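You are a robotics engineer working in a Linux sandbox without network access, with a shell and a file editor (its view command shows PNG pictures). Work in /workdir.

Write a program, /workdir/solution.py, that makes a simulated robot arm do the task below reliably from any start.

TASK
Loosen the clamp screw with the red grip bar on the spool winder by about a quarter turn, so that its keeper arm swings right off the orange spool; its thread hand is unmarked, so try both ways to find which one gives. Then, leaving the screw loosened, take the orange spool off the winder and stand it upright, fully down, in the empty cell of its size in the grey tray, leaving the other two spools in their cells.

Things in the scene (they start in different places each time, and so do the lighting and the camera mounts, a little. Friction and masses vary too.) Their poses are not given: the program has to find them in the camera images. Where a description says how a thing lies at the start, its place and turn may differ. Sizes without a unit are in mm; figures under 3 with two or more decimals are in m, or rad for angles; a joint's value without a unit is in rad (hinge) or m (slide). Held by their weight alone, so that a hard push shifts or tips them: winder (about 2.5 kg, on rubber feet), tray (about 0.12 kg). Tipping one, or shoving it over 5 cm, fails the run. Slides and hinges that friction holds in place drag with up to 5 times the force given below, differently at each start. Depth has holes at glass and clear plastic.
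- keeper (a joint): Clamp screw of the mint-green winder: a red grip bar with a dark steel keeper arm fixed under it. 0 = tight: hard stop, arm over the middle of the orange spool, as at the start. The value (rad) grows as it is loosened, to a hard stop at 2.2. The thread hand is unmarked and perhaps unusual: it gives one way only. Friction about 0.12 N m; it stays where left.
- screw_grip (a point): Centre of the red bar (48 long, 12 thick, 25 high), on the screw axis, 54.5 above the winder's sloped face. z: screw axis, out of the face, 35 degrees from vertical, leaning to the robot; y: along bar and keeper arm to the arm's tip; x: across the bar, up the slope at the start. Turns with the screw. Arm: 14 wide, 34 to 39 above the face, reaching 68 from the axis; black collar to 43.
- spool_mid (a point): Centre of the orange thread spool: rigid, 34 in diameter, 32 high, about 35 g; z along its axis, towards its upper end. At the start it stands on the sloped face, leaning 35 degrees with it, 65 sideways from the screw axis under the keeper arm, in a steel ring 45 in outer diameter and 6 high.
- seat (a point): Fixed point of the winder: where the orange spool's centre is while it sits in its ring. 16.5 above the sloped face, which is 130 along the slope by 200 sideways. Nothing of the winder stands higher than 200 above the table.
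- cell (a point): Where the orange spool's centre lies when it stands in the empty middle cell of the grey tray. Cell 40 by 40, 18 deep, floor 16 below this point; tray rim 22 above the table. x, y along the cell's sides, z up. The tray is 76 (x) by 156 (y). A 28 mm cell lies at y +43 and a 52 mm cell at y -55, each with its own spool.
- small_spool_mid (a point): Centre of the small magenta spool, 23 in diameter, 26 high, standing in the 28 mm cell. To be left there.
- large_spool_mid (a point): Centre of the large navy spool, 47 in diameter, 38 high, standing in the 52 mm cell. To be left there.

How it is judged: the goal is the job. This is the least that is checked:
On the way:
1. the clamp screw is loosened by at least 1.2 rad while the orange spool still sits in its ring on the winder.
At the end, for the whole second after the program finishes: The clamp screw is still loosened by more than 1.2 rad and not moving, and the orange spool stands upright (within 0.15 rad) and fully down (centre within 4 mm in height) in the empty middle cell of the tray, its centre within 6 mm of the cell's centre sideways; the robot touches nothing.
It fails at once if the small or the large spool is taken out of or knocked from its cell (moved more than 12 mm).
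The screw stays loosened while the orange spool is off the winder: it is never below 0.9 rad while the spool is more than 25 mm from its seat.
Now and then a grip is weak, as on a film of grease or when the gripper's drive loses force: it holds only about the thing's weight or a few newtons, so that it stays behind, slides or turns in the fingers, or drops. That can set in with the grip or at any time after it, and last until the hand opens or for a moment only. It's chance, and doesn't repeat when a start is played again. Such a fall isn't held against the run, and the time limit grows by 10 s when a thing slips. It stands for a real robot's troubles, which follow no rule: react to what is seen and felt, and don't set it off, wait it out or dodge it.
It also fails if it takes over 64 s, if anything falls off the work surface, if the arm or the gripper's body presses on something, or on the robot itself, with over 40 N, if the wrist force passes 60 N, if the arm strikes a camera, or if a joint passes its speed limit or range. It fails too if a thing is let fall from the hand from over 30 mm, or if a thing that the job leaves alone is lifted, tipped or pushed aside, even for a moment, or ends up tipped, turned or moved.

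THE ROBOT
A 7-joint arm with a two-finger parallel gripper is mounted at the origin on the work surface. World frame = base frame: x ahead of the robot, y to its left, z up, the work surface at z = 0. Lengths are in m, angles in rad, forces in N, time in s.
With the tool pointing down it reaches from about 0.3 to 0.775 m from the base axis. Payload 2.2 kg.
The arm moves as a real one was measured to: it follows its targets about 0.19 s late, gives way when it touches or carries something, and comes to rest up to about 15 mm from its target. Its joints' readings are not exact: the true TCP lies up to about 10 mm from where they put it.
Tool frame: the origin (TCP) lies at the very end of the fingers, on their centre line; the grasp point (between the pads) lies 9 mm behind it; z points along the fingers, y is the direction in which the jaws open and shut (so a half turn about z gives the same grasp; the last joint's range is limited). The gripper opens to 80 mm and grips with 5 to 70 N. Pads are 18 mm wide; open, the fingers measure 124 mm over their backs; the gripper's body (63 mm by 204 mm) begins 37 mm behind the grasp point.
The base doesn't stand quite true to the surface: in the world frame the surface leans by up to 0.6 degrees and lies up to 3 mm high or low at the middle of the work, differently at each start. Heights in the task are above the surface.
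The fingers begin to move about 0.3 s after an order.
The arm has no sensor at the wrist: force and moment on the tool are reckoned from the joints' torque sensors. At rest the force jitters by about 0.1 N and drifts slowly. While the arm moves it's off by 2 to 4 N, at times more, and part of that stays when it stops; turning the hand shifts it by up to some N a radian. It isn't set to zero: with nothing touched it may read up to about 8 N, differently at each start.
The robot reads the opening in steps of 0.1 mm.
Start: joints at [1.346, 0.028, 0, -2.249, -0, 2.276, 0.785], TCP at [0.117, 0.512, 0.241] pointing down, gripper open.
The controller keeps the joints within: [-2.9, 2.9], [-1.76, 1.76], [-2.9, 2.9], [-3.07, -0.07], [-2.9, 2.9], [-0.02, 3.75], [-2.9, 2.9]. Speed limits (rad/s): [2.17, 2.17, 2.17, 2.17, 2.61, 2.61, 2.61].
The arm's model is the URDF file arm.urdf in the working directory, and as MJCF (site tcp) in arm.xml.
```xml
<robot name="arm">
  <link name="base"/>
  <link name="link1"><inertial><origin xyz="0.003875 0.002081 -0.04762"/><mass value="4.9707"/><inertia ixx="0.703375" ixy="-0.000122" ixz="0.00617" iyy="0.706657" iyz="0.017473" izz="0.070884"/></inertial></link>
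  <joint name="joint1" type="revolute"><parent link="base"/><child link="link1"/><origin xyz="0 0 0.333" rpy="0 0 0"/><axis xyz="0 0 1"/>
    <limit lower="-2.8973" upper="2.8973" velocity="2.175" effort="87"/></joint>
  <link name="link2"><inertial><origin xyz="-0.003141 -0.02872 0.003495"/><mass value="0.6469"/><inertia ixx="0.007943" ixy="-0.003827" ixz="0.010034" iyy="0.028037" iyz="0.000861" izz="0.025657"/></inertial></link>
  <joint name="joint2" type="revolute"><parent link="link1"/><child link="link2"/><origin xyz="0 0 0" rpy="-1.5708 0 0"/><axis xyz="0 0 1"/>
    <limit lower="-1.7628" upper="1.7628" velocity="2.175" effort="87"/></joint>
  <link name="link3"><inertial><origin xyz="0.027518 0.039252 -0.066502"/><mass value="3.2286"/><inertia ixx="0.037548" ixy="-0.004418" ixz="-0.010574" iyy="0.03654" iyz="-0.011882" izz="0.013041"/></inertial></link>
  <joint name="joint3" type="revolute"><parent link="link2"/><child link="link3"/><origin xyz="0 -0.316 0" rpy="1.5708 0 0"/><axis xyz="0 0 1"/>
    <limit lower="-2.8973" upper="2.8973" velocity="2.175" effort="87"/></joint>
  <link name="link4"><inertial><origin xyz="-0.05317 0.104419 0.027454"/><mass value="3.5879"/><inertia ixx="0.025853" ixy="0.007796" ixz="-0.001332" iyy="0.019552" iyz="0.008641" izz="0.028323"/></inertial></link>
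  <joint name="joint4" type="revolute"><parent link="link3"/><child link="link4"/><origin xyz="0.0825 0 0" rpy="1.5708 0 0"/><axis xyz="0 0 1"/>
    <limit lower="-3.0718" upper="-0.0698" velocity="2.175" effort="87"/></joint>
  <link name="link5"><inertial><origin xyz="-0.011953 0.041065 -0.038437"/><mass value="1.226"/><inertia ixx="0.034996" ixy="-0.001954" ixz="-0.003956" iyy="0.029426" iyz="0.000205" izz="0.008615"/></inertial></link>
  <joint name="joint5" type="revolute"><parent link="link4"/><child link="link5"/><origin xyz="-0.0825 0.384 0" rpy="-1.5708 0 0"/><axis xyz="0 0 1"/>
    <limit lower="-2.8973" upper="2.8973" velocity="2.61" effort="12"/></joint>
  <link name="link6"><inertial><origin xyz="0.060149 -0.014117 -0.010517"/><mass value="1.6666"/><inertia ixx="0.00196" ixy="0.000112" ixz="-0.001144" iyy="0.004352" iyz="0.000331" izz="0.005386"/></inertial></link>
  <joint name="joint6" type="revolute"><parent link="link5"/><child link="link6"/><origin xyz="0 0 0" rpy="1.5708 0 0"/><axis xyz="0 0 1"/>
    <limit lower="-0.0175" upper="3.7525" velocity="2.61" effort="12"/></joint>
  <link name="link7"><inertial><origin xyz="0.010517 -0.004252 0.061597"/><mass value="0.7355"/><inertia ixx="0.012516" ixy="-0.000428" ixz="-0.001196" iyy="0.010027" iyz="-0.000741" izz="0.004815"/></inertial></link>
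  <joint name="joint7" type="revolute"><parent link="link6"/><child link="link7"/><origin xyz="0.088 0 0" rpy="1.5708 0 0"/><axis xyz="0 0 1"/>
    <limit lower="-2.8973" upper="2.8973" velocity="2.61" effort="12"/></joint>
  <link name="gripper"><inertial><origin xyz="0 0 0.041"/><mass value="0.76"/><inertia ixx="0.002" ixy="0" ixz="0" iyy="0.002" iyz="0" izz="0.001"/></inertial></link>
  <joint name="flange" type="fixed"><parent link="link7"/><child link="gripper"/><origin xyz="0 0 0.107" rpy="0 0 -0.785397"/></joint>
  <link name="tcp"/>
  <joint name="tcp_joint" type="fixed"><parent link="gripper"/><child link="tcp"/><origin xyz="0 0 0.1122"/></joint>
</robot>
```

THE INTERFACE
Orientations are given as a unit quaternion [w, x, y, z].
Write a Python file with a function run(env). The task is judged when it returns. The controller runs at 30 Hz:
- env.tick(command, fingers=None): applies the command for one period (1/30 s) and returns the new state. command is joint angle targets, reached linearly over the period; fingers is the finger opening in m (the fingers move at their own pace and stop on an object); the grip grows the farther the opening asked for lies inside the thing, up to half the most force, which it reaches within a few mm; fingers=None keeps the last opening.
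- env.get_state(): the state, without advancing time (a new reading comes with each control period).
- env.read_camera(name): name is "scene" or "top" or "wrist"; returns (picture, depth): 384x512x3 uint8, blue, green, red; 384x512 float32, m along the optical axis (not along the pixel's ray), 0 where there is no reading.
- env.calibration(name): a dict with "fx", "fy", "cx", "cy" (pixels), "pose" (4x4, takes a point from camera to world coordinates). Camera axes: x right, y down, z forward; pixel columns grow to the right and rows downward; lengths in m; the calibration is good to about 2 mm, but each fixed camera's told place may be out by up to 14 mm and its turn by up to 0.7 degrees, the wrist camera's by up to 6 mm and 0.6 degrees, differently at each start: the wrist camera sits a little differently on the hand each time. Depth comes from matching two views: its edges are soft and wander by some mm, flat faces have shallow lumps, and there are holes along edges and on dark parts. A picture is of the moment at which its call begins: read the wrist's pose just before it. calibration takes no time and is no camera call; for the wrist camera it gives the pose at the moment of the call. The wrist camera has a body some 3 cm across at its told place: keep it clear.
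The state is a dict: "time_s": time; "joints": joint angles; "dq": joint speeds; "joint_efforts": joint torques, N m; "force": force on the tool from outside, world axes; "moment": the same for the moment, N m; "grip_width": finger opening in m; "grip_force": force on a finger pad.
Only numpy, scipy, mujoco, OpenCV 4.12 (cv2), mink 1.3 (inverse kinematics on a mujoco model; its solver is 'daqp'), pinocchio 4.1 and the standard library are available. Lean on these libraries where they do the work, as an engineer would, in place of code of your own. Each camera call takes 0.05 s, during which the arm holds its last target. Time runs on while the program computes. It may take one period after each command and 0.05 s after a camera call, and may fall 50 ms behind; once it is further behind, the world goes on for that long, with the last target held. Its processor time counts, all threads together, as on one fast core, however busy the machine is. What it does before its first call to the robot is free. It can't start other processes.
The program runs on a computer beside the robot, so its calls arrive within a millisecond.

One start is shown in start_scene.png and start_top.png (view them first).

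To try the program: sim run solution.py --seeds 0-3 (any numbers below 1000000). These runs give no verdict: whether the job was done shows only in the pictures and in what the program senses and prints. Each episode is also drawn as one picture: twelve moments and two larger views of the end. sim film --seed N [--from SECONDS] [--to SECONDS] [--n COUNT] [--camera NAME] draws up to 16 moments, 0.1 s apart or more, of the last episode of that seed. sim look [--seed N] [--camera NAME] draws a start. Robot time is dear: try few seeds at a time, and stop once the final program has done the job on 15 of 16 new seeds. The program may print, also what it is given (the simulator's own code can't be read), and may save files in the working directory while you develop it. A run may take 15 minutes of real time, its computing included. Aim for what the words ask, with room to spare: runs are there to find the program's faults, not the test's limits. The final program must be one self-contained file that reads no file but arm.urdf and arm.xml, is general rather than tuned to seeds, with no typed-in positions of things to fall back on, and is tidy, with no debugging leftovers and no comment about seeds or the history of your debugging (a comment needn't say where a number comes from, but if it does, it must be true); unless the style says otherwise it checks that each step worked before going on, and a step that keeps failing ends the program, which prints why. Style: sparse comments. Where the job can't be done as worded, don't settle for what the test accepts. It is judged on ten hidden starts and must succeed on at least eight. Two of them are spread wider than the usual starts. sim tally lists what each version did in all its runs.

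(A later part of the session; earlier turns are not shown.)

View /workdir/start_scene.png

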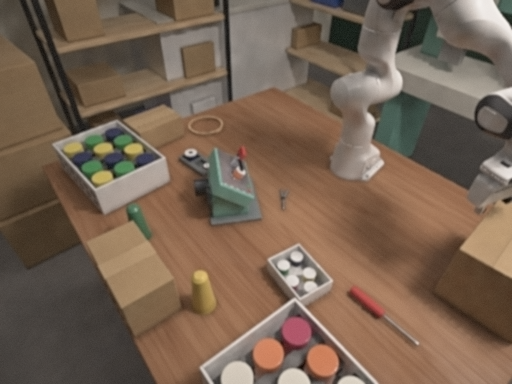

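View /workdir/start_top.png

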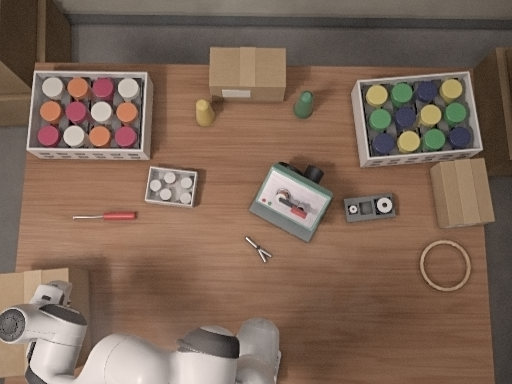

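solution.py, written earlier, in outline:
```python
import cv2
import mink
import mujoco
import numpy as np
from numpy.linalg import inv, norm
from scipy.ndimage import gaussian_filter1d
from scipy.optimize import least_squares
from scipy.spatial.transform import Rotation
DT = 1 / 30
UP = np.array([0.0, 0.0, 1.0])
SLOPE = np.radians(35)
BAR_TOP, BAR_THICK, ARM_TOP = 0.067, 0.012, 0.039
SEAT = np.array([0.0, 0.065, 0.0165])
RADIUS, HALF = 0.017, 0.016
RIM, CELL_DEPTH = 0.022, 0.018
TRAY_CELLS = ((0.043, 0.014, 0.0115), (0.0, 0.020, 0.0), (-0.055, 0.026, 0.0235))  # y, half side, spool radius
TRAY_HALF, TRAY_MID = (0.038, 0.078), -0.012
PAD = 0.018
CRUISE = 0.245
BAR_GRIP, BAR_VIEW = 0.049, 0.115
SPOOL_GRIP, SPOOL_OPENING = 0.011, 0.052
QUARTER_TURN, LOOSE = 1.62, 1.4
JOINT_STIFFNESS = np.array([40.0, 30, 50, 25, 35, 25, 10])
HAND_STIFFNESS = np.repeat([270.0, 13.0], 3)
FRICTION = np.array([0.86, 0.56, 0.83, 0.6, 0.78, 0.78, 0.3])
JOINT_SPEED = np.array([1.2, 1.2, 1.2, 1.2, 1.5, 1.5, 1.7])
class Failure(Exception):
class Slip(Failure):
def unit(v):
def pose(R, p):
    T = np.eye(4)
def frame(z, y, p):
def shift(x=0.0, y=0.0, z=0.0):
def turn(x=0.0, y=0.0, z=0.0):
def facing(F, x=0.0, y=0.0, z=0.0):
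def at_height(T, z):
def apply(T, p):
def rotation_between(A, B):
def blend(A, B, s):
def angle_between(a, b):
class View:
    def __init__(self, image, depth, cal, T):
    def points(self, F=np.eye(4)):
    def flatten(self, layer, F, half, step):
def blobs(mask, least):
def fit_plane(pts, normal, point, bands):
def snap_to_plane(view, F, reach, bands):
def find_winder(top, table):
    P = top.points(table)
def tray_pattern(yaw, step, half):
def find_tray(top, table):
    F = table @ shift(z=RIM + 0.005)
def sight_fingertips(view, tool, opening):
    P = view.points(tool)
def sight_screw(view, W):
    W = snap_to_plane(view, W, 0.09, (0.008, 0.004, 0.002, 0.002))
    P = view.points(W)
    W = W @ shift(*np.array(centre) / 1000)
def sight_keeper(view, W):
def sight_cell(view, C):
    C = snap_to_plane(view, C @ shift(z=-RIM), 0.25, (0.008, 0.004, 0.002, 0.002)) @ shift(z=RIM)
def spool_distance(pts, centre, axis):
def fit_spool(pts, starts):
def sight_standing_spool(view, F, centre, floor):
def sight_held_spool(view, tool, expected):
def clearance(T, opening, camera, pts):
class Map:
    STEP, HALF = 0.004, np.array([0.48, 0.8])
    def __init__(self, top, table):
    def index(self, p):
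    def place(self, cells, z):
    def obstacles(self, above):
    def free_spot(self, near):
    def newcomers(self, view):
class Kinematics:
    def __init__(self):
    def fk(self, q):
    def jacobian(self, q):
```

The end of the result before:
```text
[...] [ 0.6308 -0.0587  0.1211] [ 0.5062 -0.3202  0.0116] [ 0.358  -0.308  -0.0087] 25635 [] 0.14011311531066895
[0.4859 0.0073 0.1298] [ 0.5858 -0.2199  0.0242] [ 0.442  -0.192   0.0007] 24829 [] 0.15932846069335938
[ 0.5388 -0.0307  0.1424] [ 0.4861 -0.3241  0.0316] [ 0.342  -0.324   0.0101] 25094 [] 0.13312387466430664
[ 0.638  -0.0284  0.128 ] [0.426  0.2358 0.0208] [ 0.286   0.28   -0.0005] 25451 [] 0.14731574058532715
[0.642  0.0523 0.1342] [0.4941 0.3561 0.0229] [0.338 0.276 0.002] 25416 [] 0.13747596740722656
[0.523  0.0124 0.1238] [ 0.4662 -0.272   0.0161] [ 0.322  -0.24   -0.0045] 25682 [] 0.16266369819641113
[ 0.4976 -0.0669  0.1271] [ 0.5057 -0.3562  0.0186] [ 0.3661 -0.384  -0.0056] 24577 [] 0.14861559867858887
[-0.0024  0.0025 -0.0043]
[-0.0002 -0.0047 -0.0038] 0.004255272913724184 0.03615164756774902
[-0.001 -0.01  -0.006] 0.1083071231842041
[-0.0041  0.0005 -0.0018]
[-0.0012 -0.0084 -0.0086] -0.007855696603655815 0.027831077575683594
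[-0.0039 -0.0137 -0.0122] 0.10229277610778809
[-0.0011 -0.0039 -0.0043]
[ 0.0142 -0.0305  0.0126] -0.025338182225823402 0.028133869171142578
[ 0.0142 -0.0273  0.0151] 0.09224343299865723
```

```bash
cd /workdir; cat solution.py wrap.txt > ex.py; sim run ex.py --seeds 0-1
```

```text
seed 0: ran (26.22 s, 0.46 s of it while the program computed)
  peaks (forces smoothed over 0.04 s; joint_speed as a share of its limit): {'wrist_N': 17.09, 'joint_speed': 0.67}
  printed:
      6.3 s  bar gripped 0.0118 35.0
       tw 0.0 0.0 0.0 0.0 35.0 [ 0.2  2.7 -2.2] 0.09
       tw 0.0 0.0 -0.01 0.003 35.0 [ 0.2  2.5 -2.1] 0.08
       tw -0.0 0.0 -0.02 0.01 35.0 [ 0.1  2.3 -2.2] 0.05
       tw 0.0 0.0 0.51 0.018 35.0 [ 0.1  2.5 -1.9] 0.09
       tw 0.003 0.0 0.58 0.027 35.0 [ 0.1  2.4 -1.3] 0.18
       tw 0.007 0.0 0.67 0.035 35.1 [-0.1  2.2 -1.7] 0.35
       tw 0.012 0.0 0.75 0.043 35.2 [-0.8  2.1 -1.7] 0.48
       tw 0.016 0.0 0.94 0.052 35.3 [-0.6  3.3 -1.6] 0.64
       tw 0.02 0.0 1.03 0.06 35.4 [-1.   3.2 -1.3] 0.72
       tw -0.0 0.0 -0.0 -0.001 35.0 [-1.6  3.  -3. ] -0.02
       tw -0.0 0.0 -0.01 0.002 35.0 [-1.6  2.9 -3.1] -0.03
       tw -0.0 0.0 -0.02 0.009 35.0 [-1.5  2.8 -3.1] -0.02
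       tw 0.0 0.0 0.52 0.017 35.0 [-1.4  2.9 -3.2] -0.05
       tw 0.002 0.0 0.56 0.025 35.0 [-1.4  3.4 -2.6] -0.09
       tw 0.007 0.0 0.66 0.034 35.1 [-1.6  2.1 -1.3] -0.2
       tw 0.013 0.0 0.53 0.042 35.1 [ 0.2  3.  -1.8] -0.13
       tw 0.02 0.0 0.47 0.05 35.1 [ 0.5  3.6 -2.1] -0.1
       tw 0.027 0.0 0.57 0.059 35.1 [ 1.3  1.2 -3.7] -0.21
       tw 0.034 0.0 0.54 0.067 35.1 [ 1.9  1.4 -1.5] -0.16
       tw 0.042 0.0 0.64 0.075 35.1 [ 1.1 -0.2 -1.4] -0.25
       tw 0.05 0.0 0.64 0.084 35.1 [ 0.8  0.2 -1.2] -0.26
       tw 0.058 0.0 0.57 0.092 35.1 [ 1.6  0.5 -1. ] -0.2
       tw 0.066 0.0 0.63 0.1 35.1 [ 0.5 -0.  -1.3] -0.26
       tw 0.074 0.0 0.63 0.109 35.1 [ 2.2 -0.8 -2.7] -0.26
       tw 0.082 0.0 0.56 0.117 35.1 [ 2.7  0.8 -1.2] -0.18
       tw 0.09 0.0 0.48 0.125 35.1 [ 2.6  2.6 -0.4] -0.11
       tw 0.099 0.0 0.46 0.134 35.1 [ 1.9  3.2 -0.6] -0.09
       tw 0.107 0.0 0.5 0.142 35.1 [ 2.6  2.3 -1.5] -0.13
       tw 0.115 0.0 0.49 0.15 35.1 [ 2.8  2.4 -1.1] -0.11
       tw 0.123 0.0 0.5 0.159 35.1 [ 2.5  1.8 -0.8] -0.14
       tw 0.132 0.0 0.51 0.167 35.1 [ 1.7  2.4 -0.7] -0.15
       tw 0.14 0.0 0.52 0.175 35.1 [ 2.4  2.2 -1.7] -0.15
       tw 0.148 0.0 0.51 0.182 35.1 [ 2.5  2.1 -1.3] -0.15
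       tw -0.0 0.0 -0.0 -0.0 35.1 [ 2.5  2.1 -1.3] -0.15
       tw 0.008 0.0 -0.07 0.003 35.1 [ 2.3  3.6 -1.4] -0.09
       tw 0.016 0.0 0.03 0.01 35.1 [ 2.1  0.3 -0.3] -0.2
       tw 0.02 0.0 -0.5 0.02 35.1 [2.2 1.4 0.5] -0.09
       tw 0.02 0.0 -0.05 0.033 35.1 [2.2 1.3 0.6] -0.16
       tw 0.021 0.0 0.16 0.05 35.1 [ 2.6  2.1 -0.1] -0.15
       tw 0.026 0.0 0.25 0.07 35.1 [0.9 1.3 0.1] -0.22
       tw 0.036 0.0 0.24 0.093 35.1 [1.4 0.9 0.8] -0.21
       tw 0.05 0.0 0.19 0.12 35.1 [2.2 1.8 0.6] -0.18
       tw 0.068 0.0 0.17 0.15 35.1 [2.9 2.6 0. ] -0.15
       tw 0.09 0.0 0.18 0.18 35.1 [2.1 2.7 0. ] -0.17
       tw 0.115 0.0 0.28 0.21 35.1 [1.5 0.4 0.2] -0.26
       tw 0.144 0.0 0.14 0.24 35.1 [1.7 0.5 0.5] -0.23
       tw 0.173 0.0 0.13 0.27 35.1 [1.9 0.3 1. ] -0.21
       tw 0.203 0.0 0.1 0.3 35.1 [0.5 1.6 1.2] -0.23
       tw 0.232 0.0 0.16 0.33 35.1 [ 0.4 -0.5  1.7] -0.27
       tw 0.262 0.0 0.06 0.36 35.1 [1.2 1.3 2.3] -0.16
       tw 0.291 0.0 0.07 0.39 35.1 [1.3 0.1 2.5] -0.19
       tw 0.321 0.0 0.11 0.42 35.1 [ 1.5 -1.1  0.9] -0.23
       tw 0.351 0.0 0.11 0.45 35.1 [-0.7  0.9  2.9] -0.22
       tw 0.381 0.0 0.15 0.48 35.1 [-0.6 -1.2  3. ] -0.26
       tw 0.41 0.0 0.02 0.51 35.1 [1.2 0.3 3.6] -0.14
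       tw 0.44 0.0 0.04 0.54 35.1 [ 1.5 -2.1  3.6] -0.16
       tw 0.47 0.0 0.13 0.57 35.1 [-0.7 -3.5  4. ] -0.24
       tw 0.5 0.0 0.08 0.6 35.1 [-1.3 -0.6  4.5] -0.19
       tw 0.53 0.0 0.12 0.63 35.1 [-0.5 -2.9  2.7] -0.24
       tw 0.56 0.0 0.11 0.66 35.1 [-0.8 -3.8  4.3] -0.24
       tw 0.589 0.0 0.05 0.69 35.1 [-0.9 -2.5  6.2] -0.16
       tw 0.619 0.0 0.11 0.72 35.1 [-1.3 -2.5  4.2] -0.21
       tw 0.649 0.0 0.03 0.75 35.1 [ 0.3 -3.5  5.4] -0.17
       tw 0.679 0.0 0.03 0.78 35.1 [-0.1 -1.6  4.8] -0.15
       tw 0.709 0.0 0.03 0.81 35.1 [-1.1 -3.5  7.7] -0.14
       tw 0.739 0.0 0.09 0.84 35.1 [-2.9 -1.2  6.5] -0.21
       tw 0.768 0.0 0.04 0.87 35.1 [-1.8 -2.8  7.8] -0.15
       tw 0.798 0.0 0.06 0.9 35.1 [-1.9 -2.4  6.5] -0.18
       tw 0.828 0.0 0.03 0.93 35.1 [-2.3 -4.4  8.9] -0.14
       tw 0.858 0.0 0.12 0.96 35.1 [-4.3 -5.6  8.4] -0.23
       tw 0.888 0.0 0.04 0.99 35.1 [-2.9 -4.   9.5] -0.15
       tw 0.918 0.0 0.18 1.02 35.1 [-4.9 -4.5  7.4] -0.29
       tw 0.948 0.0 0.12 1.05 35.1 [-4.4 -4.4  7.9] -0.24
       tw 0.977 0.0 0.07 1.08 35.1 [-4.6 -4.5 10.2] -0.18
       tw 1.007 0.0 0.01 1.11 35.1 [-3.5 -4.9 11. ] -0.13
       tw 1.037 0.0 -0.01 1.14 35.1 [-2.7 -3.  10.6] -0.1
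       tw 1.067 0.0 -0.05 1.17 35.1 [-3.5 -5.8 12. ] -0.08
       tw 1.097 0.0 0.05 1.2 35.1 [-4.7 -5.1  9.9] -0.2
       tw 1.127 0.0 -0.03 1.23 35.1 [-3.4 -5.5 10.9] -0.1
       tw 1.157 0.0 -0.05 1.26 35.1 [-3.1 -6.  11.4] -0.07
       tw 1.186 0.0 -0.01 1.29 35.1 [-3.9 -3.7 11.6] -0.13
       tw 1.216 0.0 -0.05 1.32 35.1 [-1.9 -5.5  9. ] -0.09
       tw 1.246 0.0 0.03 1.35 35.1 [-4.7 -5.7  8.8] -0.16
       tw 1.276 0.0 -0.0 1.377 35.1 [-5.5 -8.1  9.9] -0.12
       tw 1.306 0.0 -0.03 1.402 35.1 [-5.1 -6.5 11.2] -0.09
       tw 1.335 0.0 -0.15 1.423 35.1 [-3.2 -6.6  9.5] -0.05
       tw 1.362 0.0 -0.16 1.442 35.1 [-6.3 -7.4 10.8] -0.08
       tw 1.386 0.0 -0.12 1.458 35.1 [-7.8 -6.5 11.4] -0.12
       tw 1.407 0.0 -0.18 1.471 35.1 [-8.1 -6.7 12.8] -0.07
       tw 1.425 0.0 -0.21 1.483 35.1 [-6.1 -7.8 11.3] -0.02
       tw 1.441 0.0 -0.21 1.492 35.1 [-8.2 -9.2 12.2] -0.03
       tw 1.454 0.0 -0.22 1.5 35.1 [-7.4 -8.8 11.4] -0.03
     12.2 s  keeper arm at -1.62 rad
     16.2 s  spool gripped 0.0332 35.0
       held (array([-0.0007, -0.0001,  0.0053]), array([-0.004,  0.001, -1.   ])) [-0.0003  0.0002  0.0049]
       held (array([-0.0006, -0.0002,  0.0053]), array([ 0.003, -0.002, -1.   ])) [-0.0007 -0.0001  0.0053]
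       cell [ 0.4847 -0.333   0.0205] 0.25
       held (array([-0.0005, -0.0001,  0.0053]), array([-0.001,  0.003, -1.   ])) [-0.0006 -0.0002  0.0053]
       cell [ 0.4848 -0.331   0.0208] 0.25
       in True [-0.0005 -0.0006 -0.001 ] [-2.7 -0.1 -1.9]
       end (array([-0.0015, -0.0015, -0.0018]), np.float64(0.008390557488245723))
    tag 0.2063
seed 1: ran (22.73 s, 0.33 s of it while the program computed)
  peaks (forces smoothed over 0.04 s; joint_speed as a share of its limit): {'wrist_N': 23.08, 'joint_speed': 0.66}
  printed:
      6.7 s  bar gripped 0.0118 35.0
       tw 0.0 0.0 0.0 0.0 35.0 [-5.  -0.8  3.3] -0.11
       tw 0.0 0.0 -0.01 0.003 35.0 [-5.  -0.9  3.2] -0.1
       tw 0.0 0.0 -0.01 0.01 35.0 [-4.9 -0.8  3.4] -0.11
       tw 0.0 0.0 0.52 0.018 35.0 [-4.7 -0.8  3.4] -0.06
       tw 0.003 0.0 0.6 0.027 35.0 [-4.4  0.6  3.1] 0.07
       tw 0.008 0.0 0.63 0.035 35.1 [-4.9  1.3  2.7] 0.19
       tw 0.013 0.0 0.82 0.043 35.2 [-4.2  0.8  2.8] 0.42
       tw 0.017 0.0 0.98 0.052 35.3 [-4.   0.6  2.7] 0.56
       tw 0.022 0.0 1.16 0.06 35.5 [-3.7  1.2  4.2] 0.72
       tw -0.0 0.0 -0.0 -0.0 35.0 [-5.6 -1.3  2.8] -0.21
       tw 0.0 0.0 -0.0 0.003 35.0 [-5.7 -1.4  2.6] -0.21
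       tw -0.0 0.0 -0.01 0.01 35.0 [-5.6 -1.3  2.7] -0.22
       tw 0.0 0.0 0.55 0.018 35.0 [-5.9 -1.4  2.5] -0.24
       tw 0.002 0.0 0.7 0.026 35.0 [-6.4 -0.7  2.2] -0.37
       tw 0.007 0.0 0.59 0.035 35.0 [-6.  -0.3  3.2] -0.3
       tw 0.014 0.0 0.44 0.043 35.0 [-6.  -0.7  4.5] -0.24
       tw 0.021 0.0 0.47 0.051 35.0 [-5.3 -1.2  2.8] -0.29
       tw 0.029 0.0 0.38 0.06 35.0 [-4.4 -0.9  3.3] -0.19
       tw 0.037 0.0 0.45 0.068 35.0 [-4.5 -0.3  1.9] -0.24
       tw 0.044 0.0 0.29 0.076 35.0 [-2.9 -2.5  2.8] -0.09
       tw 0.053 0.0 0.28 0.085 35.0 [-2.9 -1.5  3.5] -0.07
       tw 0.061 0.0 0.3 0.093 35.0 [-3.5 -1.   4.2] -0.08
       tw 0.069 0.0 0.2 0.101 35.0 [-2.6 -2.1  4.7] 0.0
       tw 0.077 0.0 0.27 0.11 35.0 [-3.4 -1.8  4.4] -0.07
       tw 0.085 0.0 0.34 0.118 35.0 [-4.  -1.7  3.9] -0.15
       tw 0.093 0.0 0.37 0.126 35.0 [-4.  -0.8  3.1] -0.18
       tw 0.102 0.0 0.35 0.135 35.0 [-3.3 -2.6  2.5] -0.14
       tw 0.11 0.0 0.43 0.143 35.0 [-4.6 -2.7  2.5] -0.24
       tw 0.118 0.0 0.21 0.151 35.0 [-2.3 -3.4  4.1] -0.0
       tw 0.126 0.0 0.15 0.16 35.0 [-1.8 -2.7  4.6] 0.05
       tw 0.135 0.0 0.26 0.168 35.0 [-2.1 -2.1  3.1] -0.04
       tw 0.143 0.0 0.4 0.175 35.0 [-4.7 -1.7  3.7] -0.21
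       tw -0.0 0.0 -0.0 -0.0 35.0 [-4.7 -1.7  3.7] -0.21
       tw 0.008 0.0 -0.03 0.003 35.0 [-3.9 -0.7  3.8] -0.17
       tw 0.016 0.0 -0.06 0.01 35.0 [-4.2 -1.5  4.1] -0.17
       tw 0.021 0.0 -0.6 0.02 35.0 [-2.9  0.1  4.2] -0.03
       tw 0.021 0.0 -0.15 0.033 35.0 [-2.5 -0.3  4.1] -0.08
       tw 0.022 0.0 0.13 0.05 35.0 [-2.8  0.1  2.9] -0.17
       tw 0.028 0.0 0.25 0.07 35.0 [-4.7  0.4  3.6] -0.28
       tw 0.037 0.0 0.16 0.093 35.0 [-4.5 -2.6  4.3] -0.2
       tw 0.052 0.0 0.1 0.12 35.0 [-2.7 -2.9  2.7] -0.12
       tw 0.07 0.0 0.3 0.15 35.0 [-5.5 -2.9  2.7] -0.34
       tw 0.092 0.0 0.21 0.18 35.0 [-3.3  0.1  2.9] -0.26
       tw 0.118 0.0 0.31 0.21 35.0 [-3.6 -0.9  1.5] -0.32
       tw 0.146 0.0 0.1 0.24 35.0 [-2.9 -1.4  1.8] -0.24
       tw 0.175 0.0 -0.11 0.27 35.0 [-1.8 -2.1  4.3] -0.06
       tw 0.205 0.0 0.11 0.3 35.0 [-3.6 -1.5  2.2] -0.29
       tw 0.235 0.0 0.0 0.33 35.0 [-3.3 -2.3  4.1] -0.16
       tw 0.264 0.0 0.07 0.36 35.0 [-3.1 -2.1  1.7] -0.23
       tw 0.294 0.0 0.15 0.39 35.0 [-3.7 -1.4  1.3] -0.32
       tw 0.324 0.0 -0.04 0.42 35.0 [-2.3 -3.6  1.8] -0.12
       tw 0.354 0.0 -0.02 0.45 35.0 [-2.3 -2.7  1.8] -0.15
       tw 0.383 0.0 0.13 0.48 35.0 [-3.4 -1.3  1.1] -0.29
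       tw 0.413 0.0 0.11 0.51 35.0 [-2.9 -1.   2. ] -0.27
       tw 0.443 0.0 0.09 0.54 35.0 [-2.4 -0.2  1.7] -0.26
       tw 0.473 0.0 -0.02 0.57 35.0 [-3.1 -3.6  2.1] -0.13
       tw 0.503 0.0 0.02 0.6 35.0 [-2.4 -1.4  2.7] -0.19
       tw 0.533 0.0 -0.02 0.63 35.0 [-2.4 -2.9  1.1] -0.15
       tw 0.563 0.0 0.11 0.66 35.0 [-4.  -2.   0.6] -0.28
       tw 0.592 0.0 0.11 0.69 35.0 [-3.3 -1.7 -0.3] -0.28
       tw 0.622 0.0 0.01 0.72 35.0 [-1.9 -2.   0. ] -0.16
       tw 0.652 0.0 -0.19 0.75 35.0 [-2.2 -5.5 -0. ] 0.02
       tw 0.682 0.0 -0.08 0.78 35.0 [-0.8 -1.8  1.8] -0.08
       tw 0.712 0.0 -0.26 0.81 35.0 [-0.2 -4.3  0.7] 0.09
       tw 0.742 0.0 -0.11 0.84 35.0 [-3.3 -4.2  1. ] -0.05
       tw 0.772 0.0 -0.23 0.87 35.0 [-1.1 -4.2  1.6] 0.07
       tw 0.802 0.0 0.0 0.9 35.0 [-1.2 -1.6 -0.3] -0.14
       tw 0.832 0.0 0.02 0.93 35.0 [-3.1 -2.2 -0.1] -0.19
       tw 0.861 0.0 -0.03 0.96 35.0 [-3.  -2.4 -0.6] -0.14
       tw 0.891 0.0 0.1 0.99 35.0 [-3.2 -0.9 -0.1] -0.26
       tw 0.921 0.0 -0.06 1.02 35.0 [-2.6 -2.2  0.9] -0.12
       tw 0.951 0.0 -0.03 1.05 35.1 [-2.7 -2.4 -0.2] -0.12
       tw 0.981 0.0 -0.03 1.08 35.1 [-3.2 -2.7 -2.4] -0.13
       tw 1.011 0.0 -0.16 1.11 35.1 [-2.2 -3.6 -1.8] -0.01
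       tw 1.041 0.0 -0.21 1.14 35.1 [-1.2 -3.7 -0.8] 0.03
       tw 1.071 0.0 -0.28 1.17 35.1 [-1.4 -4.6 -1.6] 0.12
       tw 1.101 0.0 -0.0 1.2 35.1 [-2.7 -1.5 -0.7] -0.18
       tw 1.131 0.0 -0.11 1.23 35.1 [-1.6 -2.3 -1.5] -0.06
       tw 1.161 0.0 0.03 1.26 35.1 [-4.  -1.3 -1.4] -0.21
       tw 1.19 0.0 -0.08 1.29 35.1 [-2.4 -2.2 -1.1] -0.08
       tw 1.22 0.0 -0.18 1.32 35.1 [-1.2 -3.2 -0.7] 0.0
       tw 1.25 0.0 -0.18 1.35 35.1 [-1.4 -3.1 -1.9] -0.0
       tw 1.28 0.0 -0.06 1.378 35.1 [-4.4 -2.2 -1.6] -0.1
       tw 1.31 0.0 -0.09 1.402 35.1 [-4.3 -2.4 -0.9] -0.08
       tw 1.34 0.0 -0.4 1.424 35.1 [-4.7 -4.8 -3.1] 0.14
       tw 1.367 0.0 -0.3 1.443 35.1 [-2.9 -2.8 -2.9] 0.01
       tw 1.391 0.0 -0.42 1.459 35.1 [-3.5 -3.9 -3.5] 0.12
       tw 1.412 0.0 -0.35 1.472 35.1 [-3.8 -3.  -4. ] 0.06
       tw 1.431 0.0 -0.36 1.484 35.1 [-3.6 -3.1 -3.3] 0.06
       tw 1.446 0.0 -0.51 1.493 35.1 [-2.5 -4.6 -4.5] 0.23
       tw 1.46 0.0 -0.46 1.501 35.1 [-3.4 -4.2 -4.8] 0.2
     12.4 s  keeper arm at -1.61 rad
     16.4 s  spool gripped 0.0332 35.0
       held (array([ 0.001 , -0.0003,  0.0053]), array([-0.005, -0.001, -1.   ])) [-0.0002 -0.0001  0.0052]
       held (array([ 0.0012, -0.0002,  0.0053]), array([ 0.   , -0.001, -1.   ])) [ 0.001  -0.0003  0.0053]
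       cell [ 0.5211 -0.3485  0.0204] 0
     21.4 s  stopped: the hand met something on its way
    tag 0.1927
seed 0 drawn, picture: /workdir/pics/film_13_0.png
seed 1 drawn, picture: /workdir/pics/film_13_1.png
2 run
```

View /workdir/pics/film_13_1.png

```bash
cd /workdir; cat > t12.py <<'E'
from solution import *
import pickle,sys
np.set_printoptions(precision=3,suppress=True,linewidth=190)
k=Kinematics()
log,shots=pickle.load(open(f'd/run_{sys.argv[1]}.pkl','rb'))
a,b,st=map(float,sys.argv[2:5])
for c,f,s in log[::int(st)]:
    if a<=s['time_s']<=b:
        T=k.fk(s['joints']);print(f"{s['time_s']:.2f}",T[:3,3].round(4),(s['force']).round(1),(s['force']@T[:3,:3]).round(1),s['joints'].round(2),round(s['grip_width'],4),round(s['grip_force'],1))
ims=[s[1] for s in shots];ims+=[ims[0]*0]*(-len(ims)%4)
cv2.imwrite('m.png',np.vstack([np.hstack(ims[i:i+4]) for i in range(0,len(ims),4)]))
E
python t12.py 0.2063 8 12 4; python t12.py 0.1927 20.3 22 1
```

View /workdir/m.png

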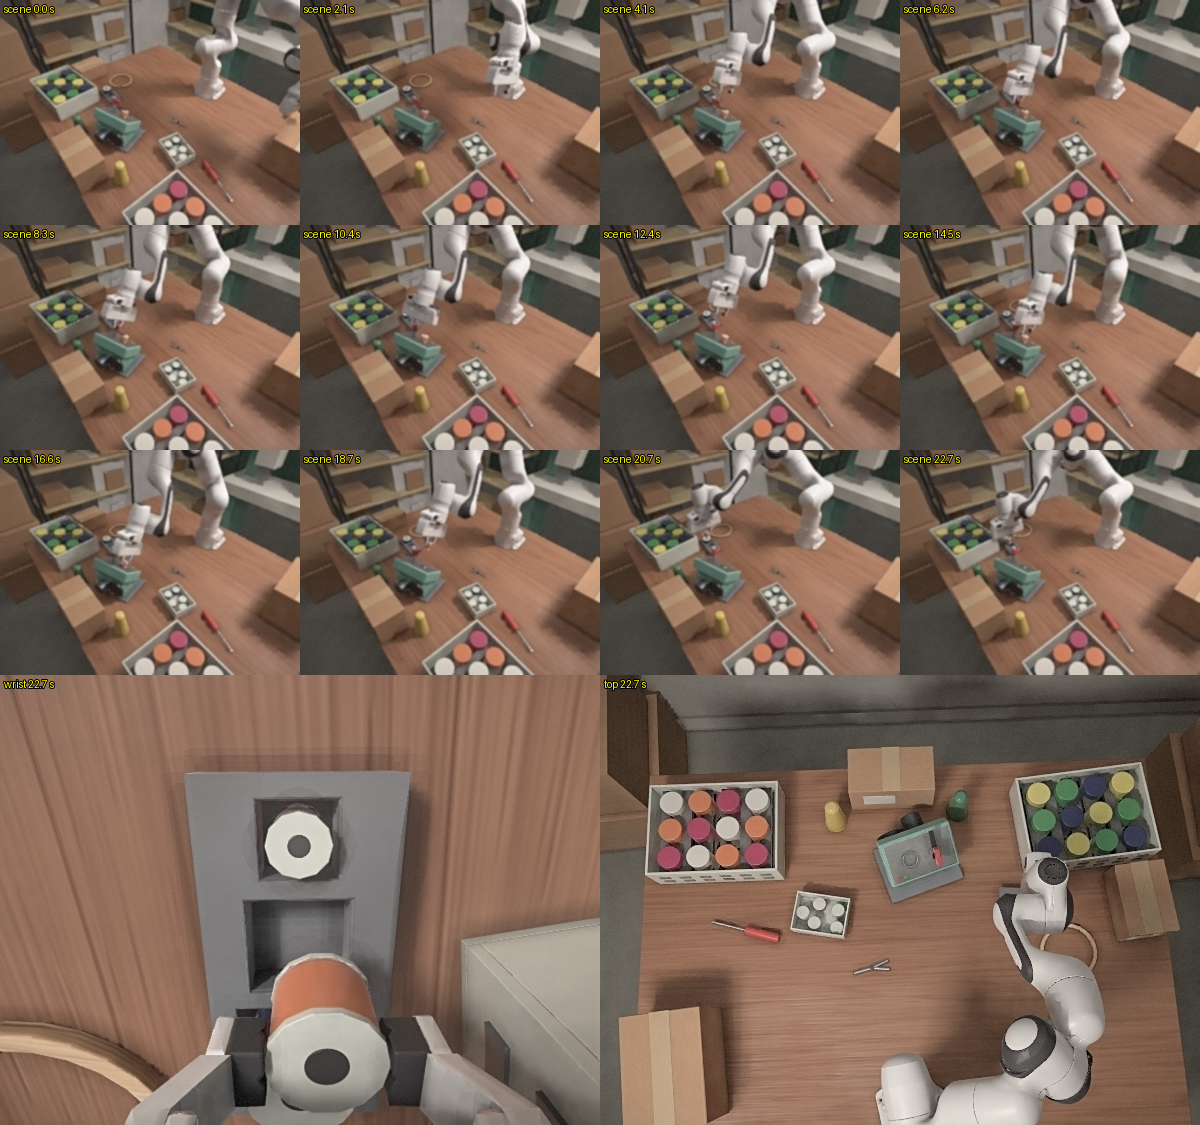

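```text
8.05 [ 0.512 -0.024  0.173] [2.9 2.6 0. ] [3.7 0.9 1.1] [ 1.53 -0.63 -1.66 -2.52 -1.85  2.53  1.05] 0.0118 35.1
8.18 [ 0.513 -0.024  0.173] [1.9 0.3 1. ] [1.4 1.7 0.2] [ 1.53 -0.63 -1.66 -2.52 -1.85  2.53  1.16] 0.0118 35.1
8.32 [ 0.513 -0.024  0.173] [1.3 0.1 2.5] [ 1.5  2.  -1.3] [ 1.53 -0.63 -1.66 -2.52 -1.85  2.53  1.28] 0.0118 35.1
8.45 [ 0.513 -0.024  0.174] [1.2 0.3 3.6] [ 2.1  2.1 -2.4] [ 1.53 -0.63 -1.66 -2.52 -1.85  2.53  1.4 ] 0.0118 35.1
8.58 [ 0.513 -0.024  0.174] [-0.5 -2.9  2.7] [-1.1  3.3 -2. ] [ 1.53 -0.63 -1.66 -2.52 -1.85  2.53  1.51] 0.0118 35.1
8.72 [ 0.513 -0.024  0.174] [ 0.3 -3.5  5.4] [ 0.7  5.2 -3.6] [ 1.53 -0.63 -1.66 -2.52 -1.85  2.53  1.63] 0.0118 35.1
8.85 [ 0.513 -0.025  0.174] [-1.8 -2.8  7.8] [ 1.1  4.8 -6.9] [ 1.53 -0.63 -1.66 -2.52 -1.85  2.53  1.75] 0.0118 35.1
8.98 [ 0.513 -0.025  0.174] [-2.9 -4.   9.5] [ 1.2  6.2 -8.7] [ 1.53 -0.63 -1.66 -2.52 -1.85  2.53  1.87] 0.0118 35.1
9.12 [ 0.513 -0.025  0.174] [-3.5 -4.9 11. ] [  2.1   7.2 -10.1] [ 1.53 -0.63 -1.66 -2.52 -1.85  2.53  1.99] 0.0118 35.1
9.25 [ 0.513 -0.025  0.174] [-3.4 -5.5 10.9] [ 3.   7.5 -9.9] [ 1.53 -0.63 -1.66 -2.52 -1.85  2.53  2.11] 0.0118 35.1
9.38 [ 0.513 -0.025  0.174] [-4.7 -5.7  8.8] [ 1.6  7.2 -8.8] [ 1.53 -0.63 -1.66 -2.52 -1.85  2.53  2.23] 0.0118 35.1
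9.52 [ 0.513 -0.026  0.174] [-6.3 -7.4 10.8] [  2.6   9.1 -11. ] [ 1.53 -0.63 -1.66 -2.52 -1.85  2.53  2.35] 0.0118 35.1
9.65 [ 0.513 -0.026  0.174] [-8.2 -9.2 12.2] [  3.1  11.1 -12.9] [ 1.53 -0.63 -1.66 -2.52 -1.85  2.53  2.43] 0.0118 35.1
9.78 [ 0.513 -0.026  0.174] [-8.2 -8.7 11.7] [  3.1  10.6 -12.6] [ 1.53 -0.63 -1.66 -2.52 -1.85  2.53  2.46] 0.0118 35.1
9.92 [ 0.513 -0.026  0.174] [-6.8 -7.6 13.6] [  4.8   9.1 -13.6] [ 1.53 -0.63 -1.66 -2.52 -1.85  2.53  2.45] 0.0118 35.0
10.05 [ 0.513 -0.026  0.174] [-7.1 -7.9 13.4] [  4.6   9.5 -13.5] [ 1.53 -0.63 -1.66 -2.52 -1.85  2.53  2.45] 0.0118 35.0
10.18 [ 0.513 -0.026  0.174] [ 6.  -4.7  1.9] [7.  2.4 2.5] [ 1.53 -0.63 -1.66 -2.52 -1.85  2.53  2.45] 0.018 0.0
10.32 [ 0.513 -0.026  0.174] [ 5.6 -5.6  1.5] [6.7 3.4 2.9] [ 1.53 -0.63 -1.66 -2.52 -1.85  2.53  2.45] 0.0285 0.0
10.45 [ 0.513 -0.026  0.174] [ 5.3 -4.7  0.9] [5.9 2.7 2.9] [ 1.53 -0.63 -1.66 -2.52 -1.85  2.53  2.45] 0.03 0.0
10.58 [ 0.512 -0.024  0.179] [ 5.7 -4.8 -1.6] [4.8 2.7 5.3] [ 1.51 -0.63 -1.63 -2.52 -1.84  2.53  2.44] 0.03 0.0
10.72 [ 0.505 -0.019  0.194] [ 4.6 -5.   2.3] [6.2 3.3 1.5] [ 1.43 -0.63 -1.54 -2.55 -1.79  2.53  2.38] 0.0392 0.0
10.85 [ 0.494 -0.019  0.205] [ 4.6 -3.  -0.4] [4.  1.9 3.4] [ 1.34 -0.61 -1.45 -2.59 -1.75  2.53  2.26] 0.0504 0.0
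10.98 [ 0.489 -0.018  0.21 ] [ 5.4 -4.1 -2. ] [3.3 3.3 5.3] [ 1.3  -0.61 -1.41 -2.61 -1.73  2.52  2.06] 0.0519 0.0
11.12 [ 0.488 -0.017  0.213] [ 4.3 -2.8 -2.3] [1.8 2.5 4.8] [ 1.29 -0.62 -1.39 -2.61 -1.71  2.52  1.84] 0.0519 0.0
11.25 [ 0.486 -0.015  0.216] [ 4.4 -0.4 -1.1] [2.8 1.2 3.4] [ 1.27 -0.62 -1.37 -2.62 -1.7   2.51  1.62] 0.0519 0.0
11.38 [ 0.483 -0.015  0.219] [ 4.4  1.9 -1.6] [ 3.7 -0.3  3.4] [ 1.25 -0.63 -1.35 -2.63 -1.69  2.51  1.39] 0.0519 0.0
11.52 [ 0.481 -0.014  0.222] [ 4.8  0.4 -2.3] [2.7 1.3 4.4] [ 1.24 -0.64 -1.33 -2.63 -1.68  2.5   1.16] 0.0519 0.0
11.65 [ 0.479 -0.013  0.225] [ 4.6  0.7 -3.2] [2.4 1.1 5. ] [ 1.22 -0.65 -1.31 -2.64 -1.67  2.49  0.95] 0.0519 0.0
11.78 [ 0.478 -0.013  0.227] [ 5.1  2.  -4.6] [3.5 0.5 6.2] [ 1.21 -0.65 -1.3  -2.65 -1.67  2.49  0.79] 0.0519 0.0
11.92 [ 0.477 -0.013  0.227] [ 4.7  2.8 -3.8] [4.1 0.7 5.3] [ 1.2  -0.66 -1.29 -2.65 -1.66  2.48  0.73] 0.0519 0.0
20.32 [ 0.527 -0.368  0.103] [ 0.4 -1.7 -4. ] [-1.7  0.4  3.9] [ 1.71 -0.88 -2.19 -1.79 -0.86  2.17 -0.9 ] 0.0332 35.0
20.35 [ 0.527 -0.368  0.103] [ 0.1 -1.5 -3.3] [-1.5  0.2  3.2] [ 1.71 -0.88 -2.19 -1.79 -0.86  2.17 -0.9 ] 0.0332 35.0
20.38 [ 0.526 -0.368  0.103] [ 1.8 -0.7 -2.9] [-0.7  1.8  2.8] [ 1.71 -0.88 -2.19 -1.79 -0.86  2.17 -0.9 ] 0.0332 35.0
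20.42 [ 0.526 -0.368  0.103] [ 1.3 -1.3 -3.4] [-1.3  1.3  3.4] [ 1.71 -0.88 -2.19 -1.79 -0.86  2.17 -0.9 ] 0.0332 35.0
20.45 [ 0.526 -0.368  0.103] [ 1.6 -1.9 -3.4] [-2.   1.6  3.4] [ 1.71 -0.88 -2.19 -1.79 -0.86  2.17 -0.9 ] 0.0332 35.0
20.48 [ 0.526 -0.368  0.103] [ 1.5 -2.1 -3.2] [-2.2  1.5  3.1] [ 1.71 -0.88 -2.19 -1.79 -0.86  2.17 -0.9 ] 0.0332 35.0
20.63 [ 0.526 -0.368  0.103] [ 1.8 -3.4 -1.9] [-3.4  1.8  1.8] [ 1.71 -0.88 -2.19 -1.79 -0.86  2.17 -0.9 ] 0.0332 35.0
20.67 [ 0.526 -0.368  0.103] [ 2.1 -3.5 -1.7] [-3.5  2.1  1.6] [ 1.71 -0.88 -2.19 -1.79 -0.86  2.17 -0.9 ] 0.0332 35.0
20.70 [ 0.526 -0.368  0.103] [ 1.7 -3.3 -1.1] [-3.3  1.8  1. ] [ 1.71 -0.88 -2.19 -1.79 -0.86  2.17 -0.9 ] 0.0332 35.0
20.73 [ 0.526 -0.368  0.103] [ 1.1 -3.2 -1. ] [-3.2  1.1  0.9] [ 1.71 -0.88 -2.19 -1.79 -0.86  2.17 -0.9 ] 0.0332 35.0
20.77 [ 0.526 -0.368  0.103] [ 0.6 -3.8 -0.8] [-3.8  0.6  0.7] [ 1.71 -0.88 -2.19 -1.79 -0.86  2.17 -0.89] 0.0332 35.0
20.80 [ 0.526 -0.368  0.103] [ 1.7 -4.  -0.3] [-4.   1.7  0.2] [ 1.71 -0.88 -2.19 -1.79 -0.86  2.17 -0.89] 0.0332 35.0
20.83 [ 0.526 -0.368  0.102] [ 0.7 -2.9 -1.3] [-2.9  0.7  1.3] [ 1.71 -0.88 -2.19 -1.79 -0.86  2.17 -0.89] 0.0332 35.0
20.87 [ 0.526 -0.368  0.102] [ 1.3 -2.4 -2.8] [-2.4  1.4  2.8] [ 1.71 -0.88 -2.19 -1.79 -0.87  2.17 -0.89] 0.0332 35.0
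20.90 [ 0.525 -0.368  0.1  ] [ 1.7 -2.7 -0.9] [-2.7  1.7  0.9] [ 1.71 -0.88 -2.19 -1.79 -0.87  2.17 -0.88] 0.0332 35.0
20.93 [ 0.525 -0.367  0.098] [ 2.  -1.8  1.4] [-1.8  2.  -1.5] [ 1.71 -0.88 -2.2  -1.79 -0.87  2.18 -0.88] 0.0332 35.0
20.97 [ 0.525 -0.366  0.095] [ 1.6 -3.6  1.5] [-3.6  1.6 -1.5] [ 1.72 -0.88 -2.2  -1.8  -0.88  2.19 -0.87] 0.0332 35.0
21.00 [ 0.524 -0.365  0.091] [ 1.8 -2.1 -0.5] [-2.1  1.8  0.5] [ 1.72 -0.88 -2.21 -1.8  -0.89  2.19 -0.86] 0.0332 35.0
21.03 [ 0.524 -0.363  0.087] [-1.1 -2.3 -1.1] [-2.3 -1.   1.1] [ 1.72 -0.88 -2.21 -1.81 -0.89  2.2  -0.85] 0.0332 35.0
21.07 [ 0.523 -0.361  0.082] [ 1.4 -2.9  0.4] [-2.9  1.5 -0.4] [ 1.73 -0.88 -2.22 -1.82 -0.9   2.21 -0.84] 0.0332 35.0
21.10 [ 0.523 -0.359  0.077] [ 1.1 -2.4 -2.2] [-2.3  1.1  2.2] [ 1.73 -0.89 -2.23 -1.82 -0.91  2.22 -0.83] 0.0332 35.0
21.13 [ 0.522 -0.357  0.072] [ 0.9 -1.6 -2.5] [-1.5  0.9  2.5] [ 1.73 -0.89 -2.23 -1.83 -0.92  2.23 -0.82] 0.0332 35.0
21.17 [ 0.522 -0.355  0.067] [-7.  -1.6 27.8] [ -2.2  -7.2 -27.7] [ 1.74 -0.9  -2.24 -1.83 -0.93  2.24 -0.8 ] 0.0332 35.0
21.20 [ 0.525 -0.355  0.066] [-1.9 -0.4  8.7] [-0.6 -1.8 -8.7] [ 1.74 -0.9  -2.24 -1.83 -0.94  2.26 -0.79] 0.0332 35.0
21.23 [ 0.526 -0.354  0.066] [-3.6  0.3 10.8] [ -0.   -3.5 -10.8] [ 1.74 -0.9  -2.24 -1.83 -0.94  2.27 -0.79] 0.0332 35.0
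21.27 [ 0.526 -0.354  0.065] [-4.3  1.9 15.9] [  1.4  -4.2 -16. ] [ 1.74 -0.9  -2.24 -1.84 -0.95  2.27 -0.78] 0.0332 35.0
21.30 [ 0.526 -0.354  0.065] [-4.  -0.  17.3] [ -0.6  -3.7 -17.3] [ 1.74 -0.9  -2.24 -1.84 -0.95  2.27 -0.77] 0.0332 35.0
21.33 [ 0.526 -0.354  0.065] [-6.1 -0.4 19.7] [ -1.2  -5.8 -19.7] [ 1.74 -0.9  -2.24 -1.84 -0.95  2.27 -0.77] 0.0332 35.0
21.37 [ 0.526 -0.354  0.065] [-7.5 -1.1 20.6] [ -2.   -7.1 -20.6] [ 1.74 -0.9  -2.25 -1.84 -0.96  2.28 -0.77] 0.0332 35.0
21.40 [ 0.526 -0.354  0.065] [-7.  -1.8 21.9] [ -2.8  -6.5 -22. ] [ 1.74 -0.9  -2.25 -1.84 -0.96  2.28 -0.76] 0.0332 35.0
21.43 [ 0.527 -0.354  0.064] [-8.5 -1.5 23.6] [ -2.6  -8.  -23.7] [ 1.74 -0.9  -2.25 -1.84 -0.96  2.29 -0.76] 0.0332 35.0
```

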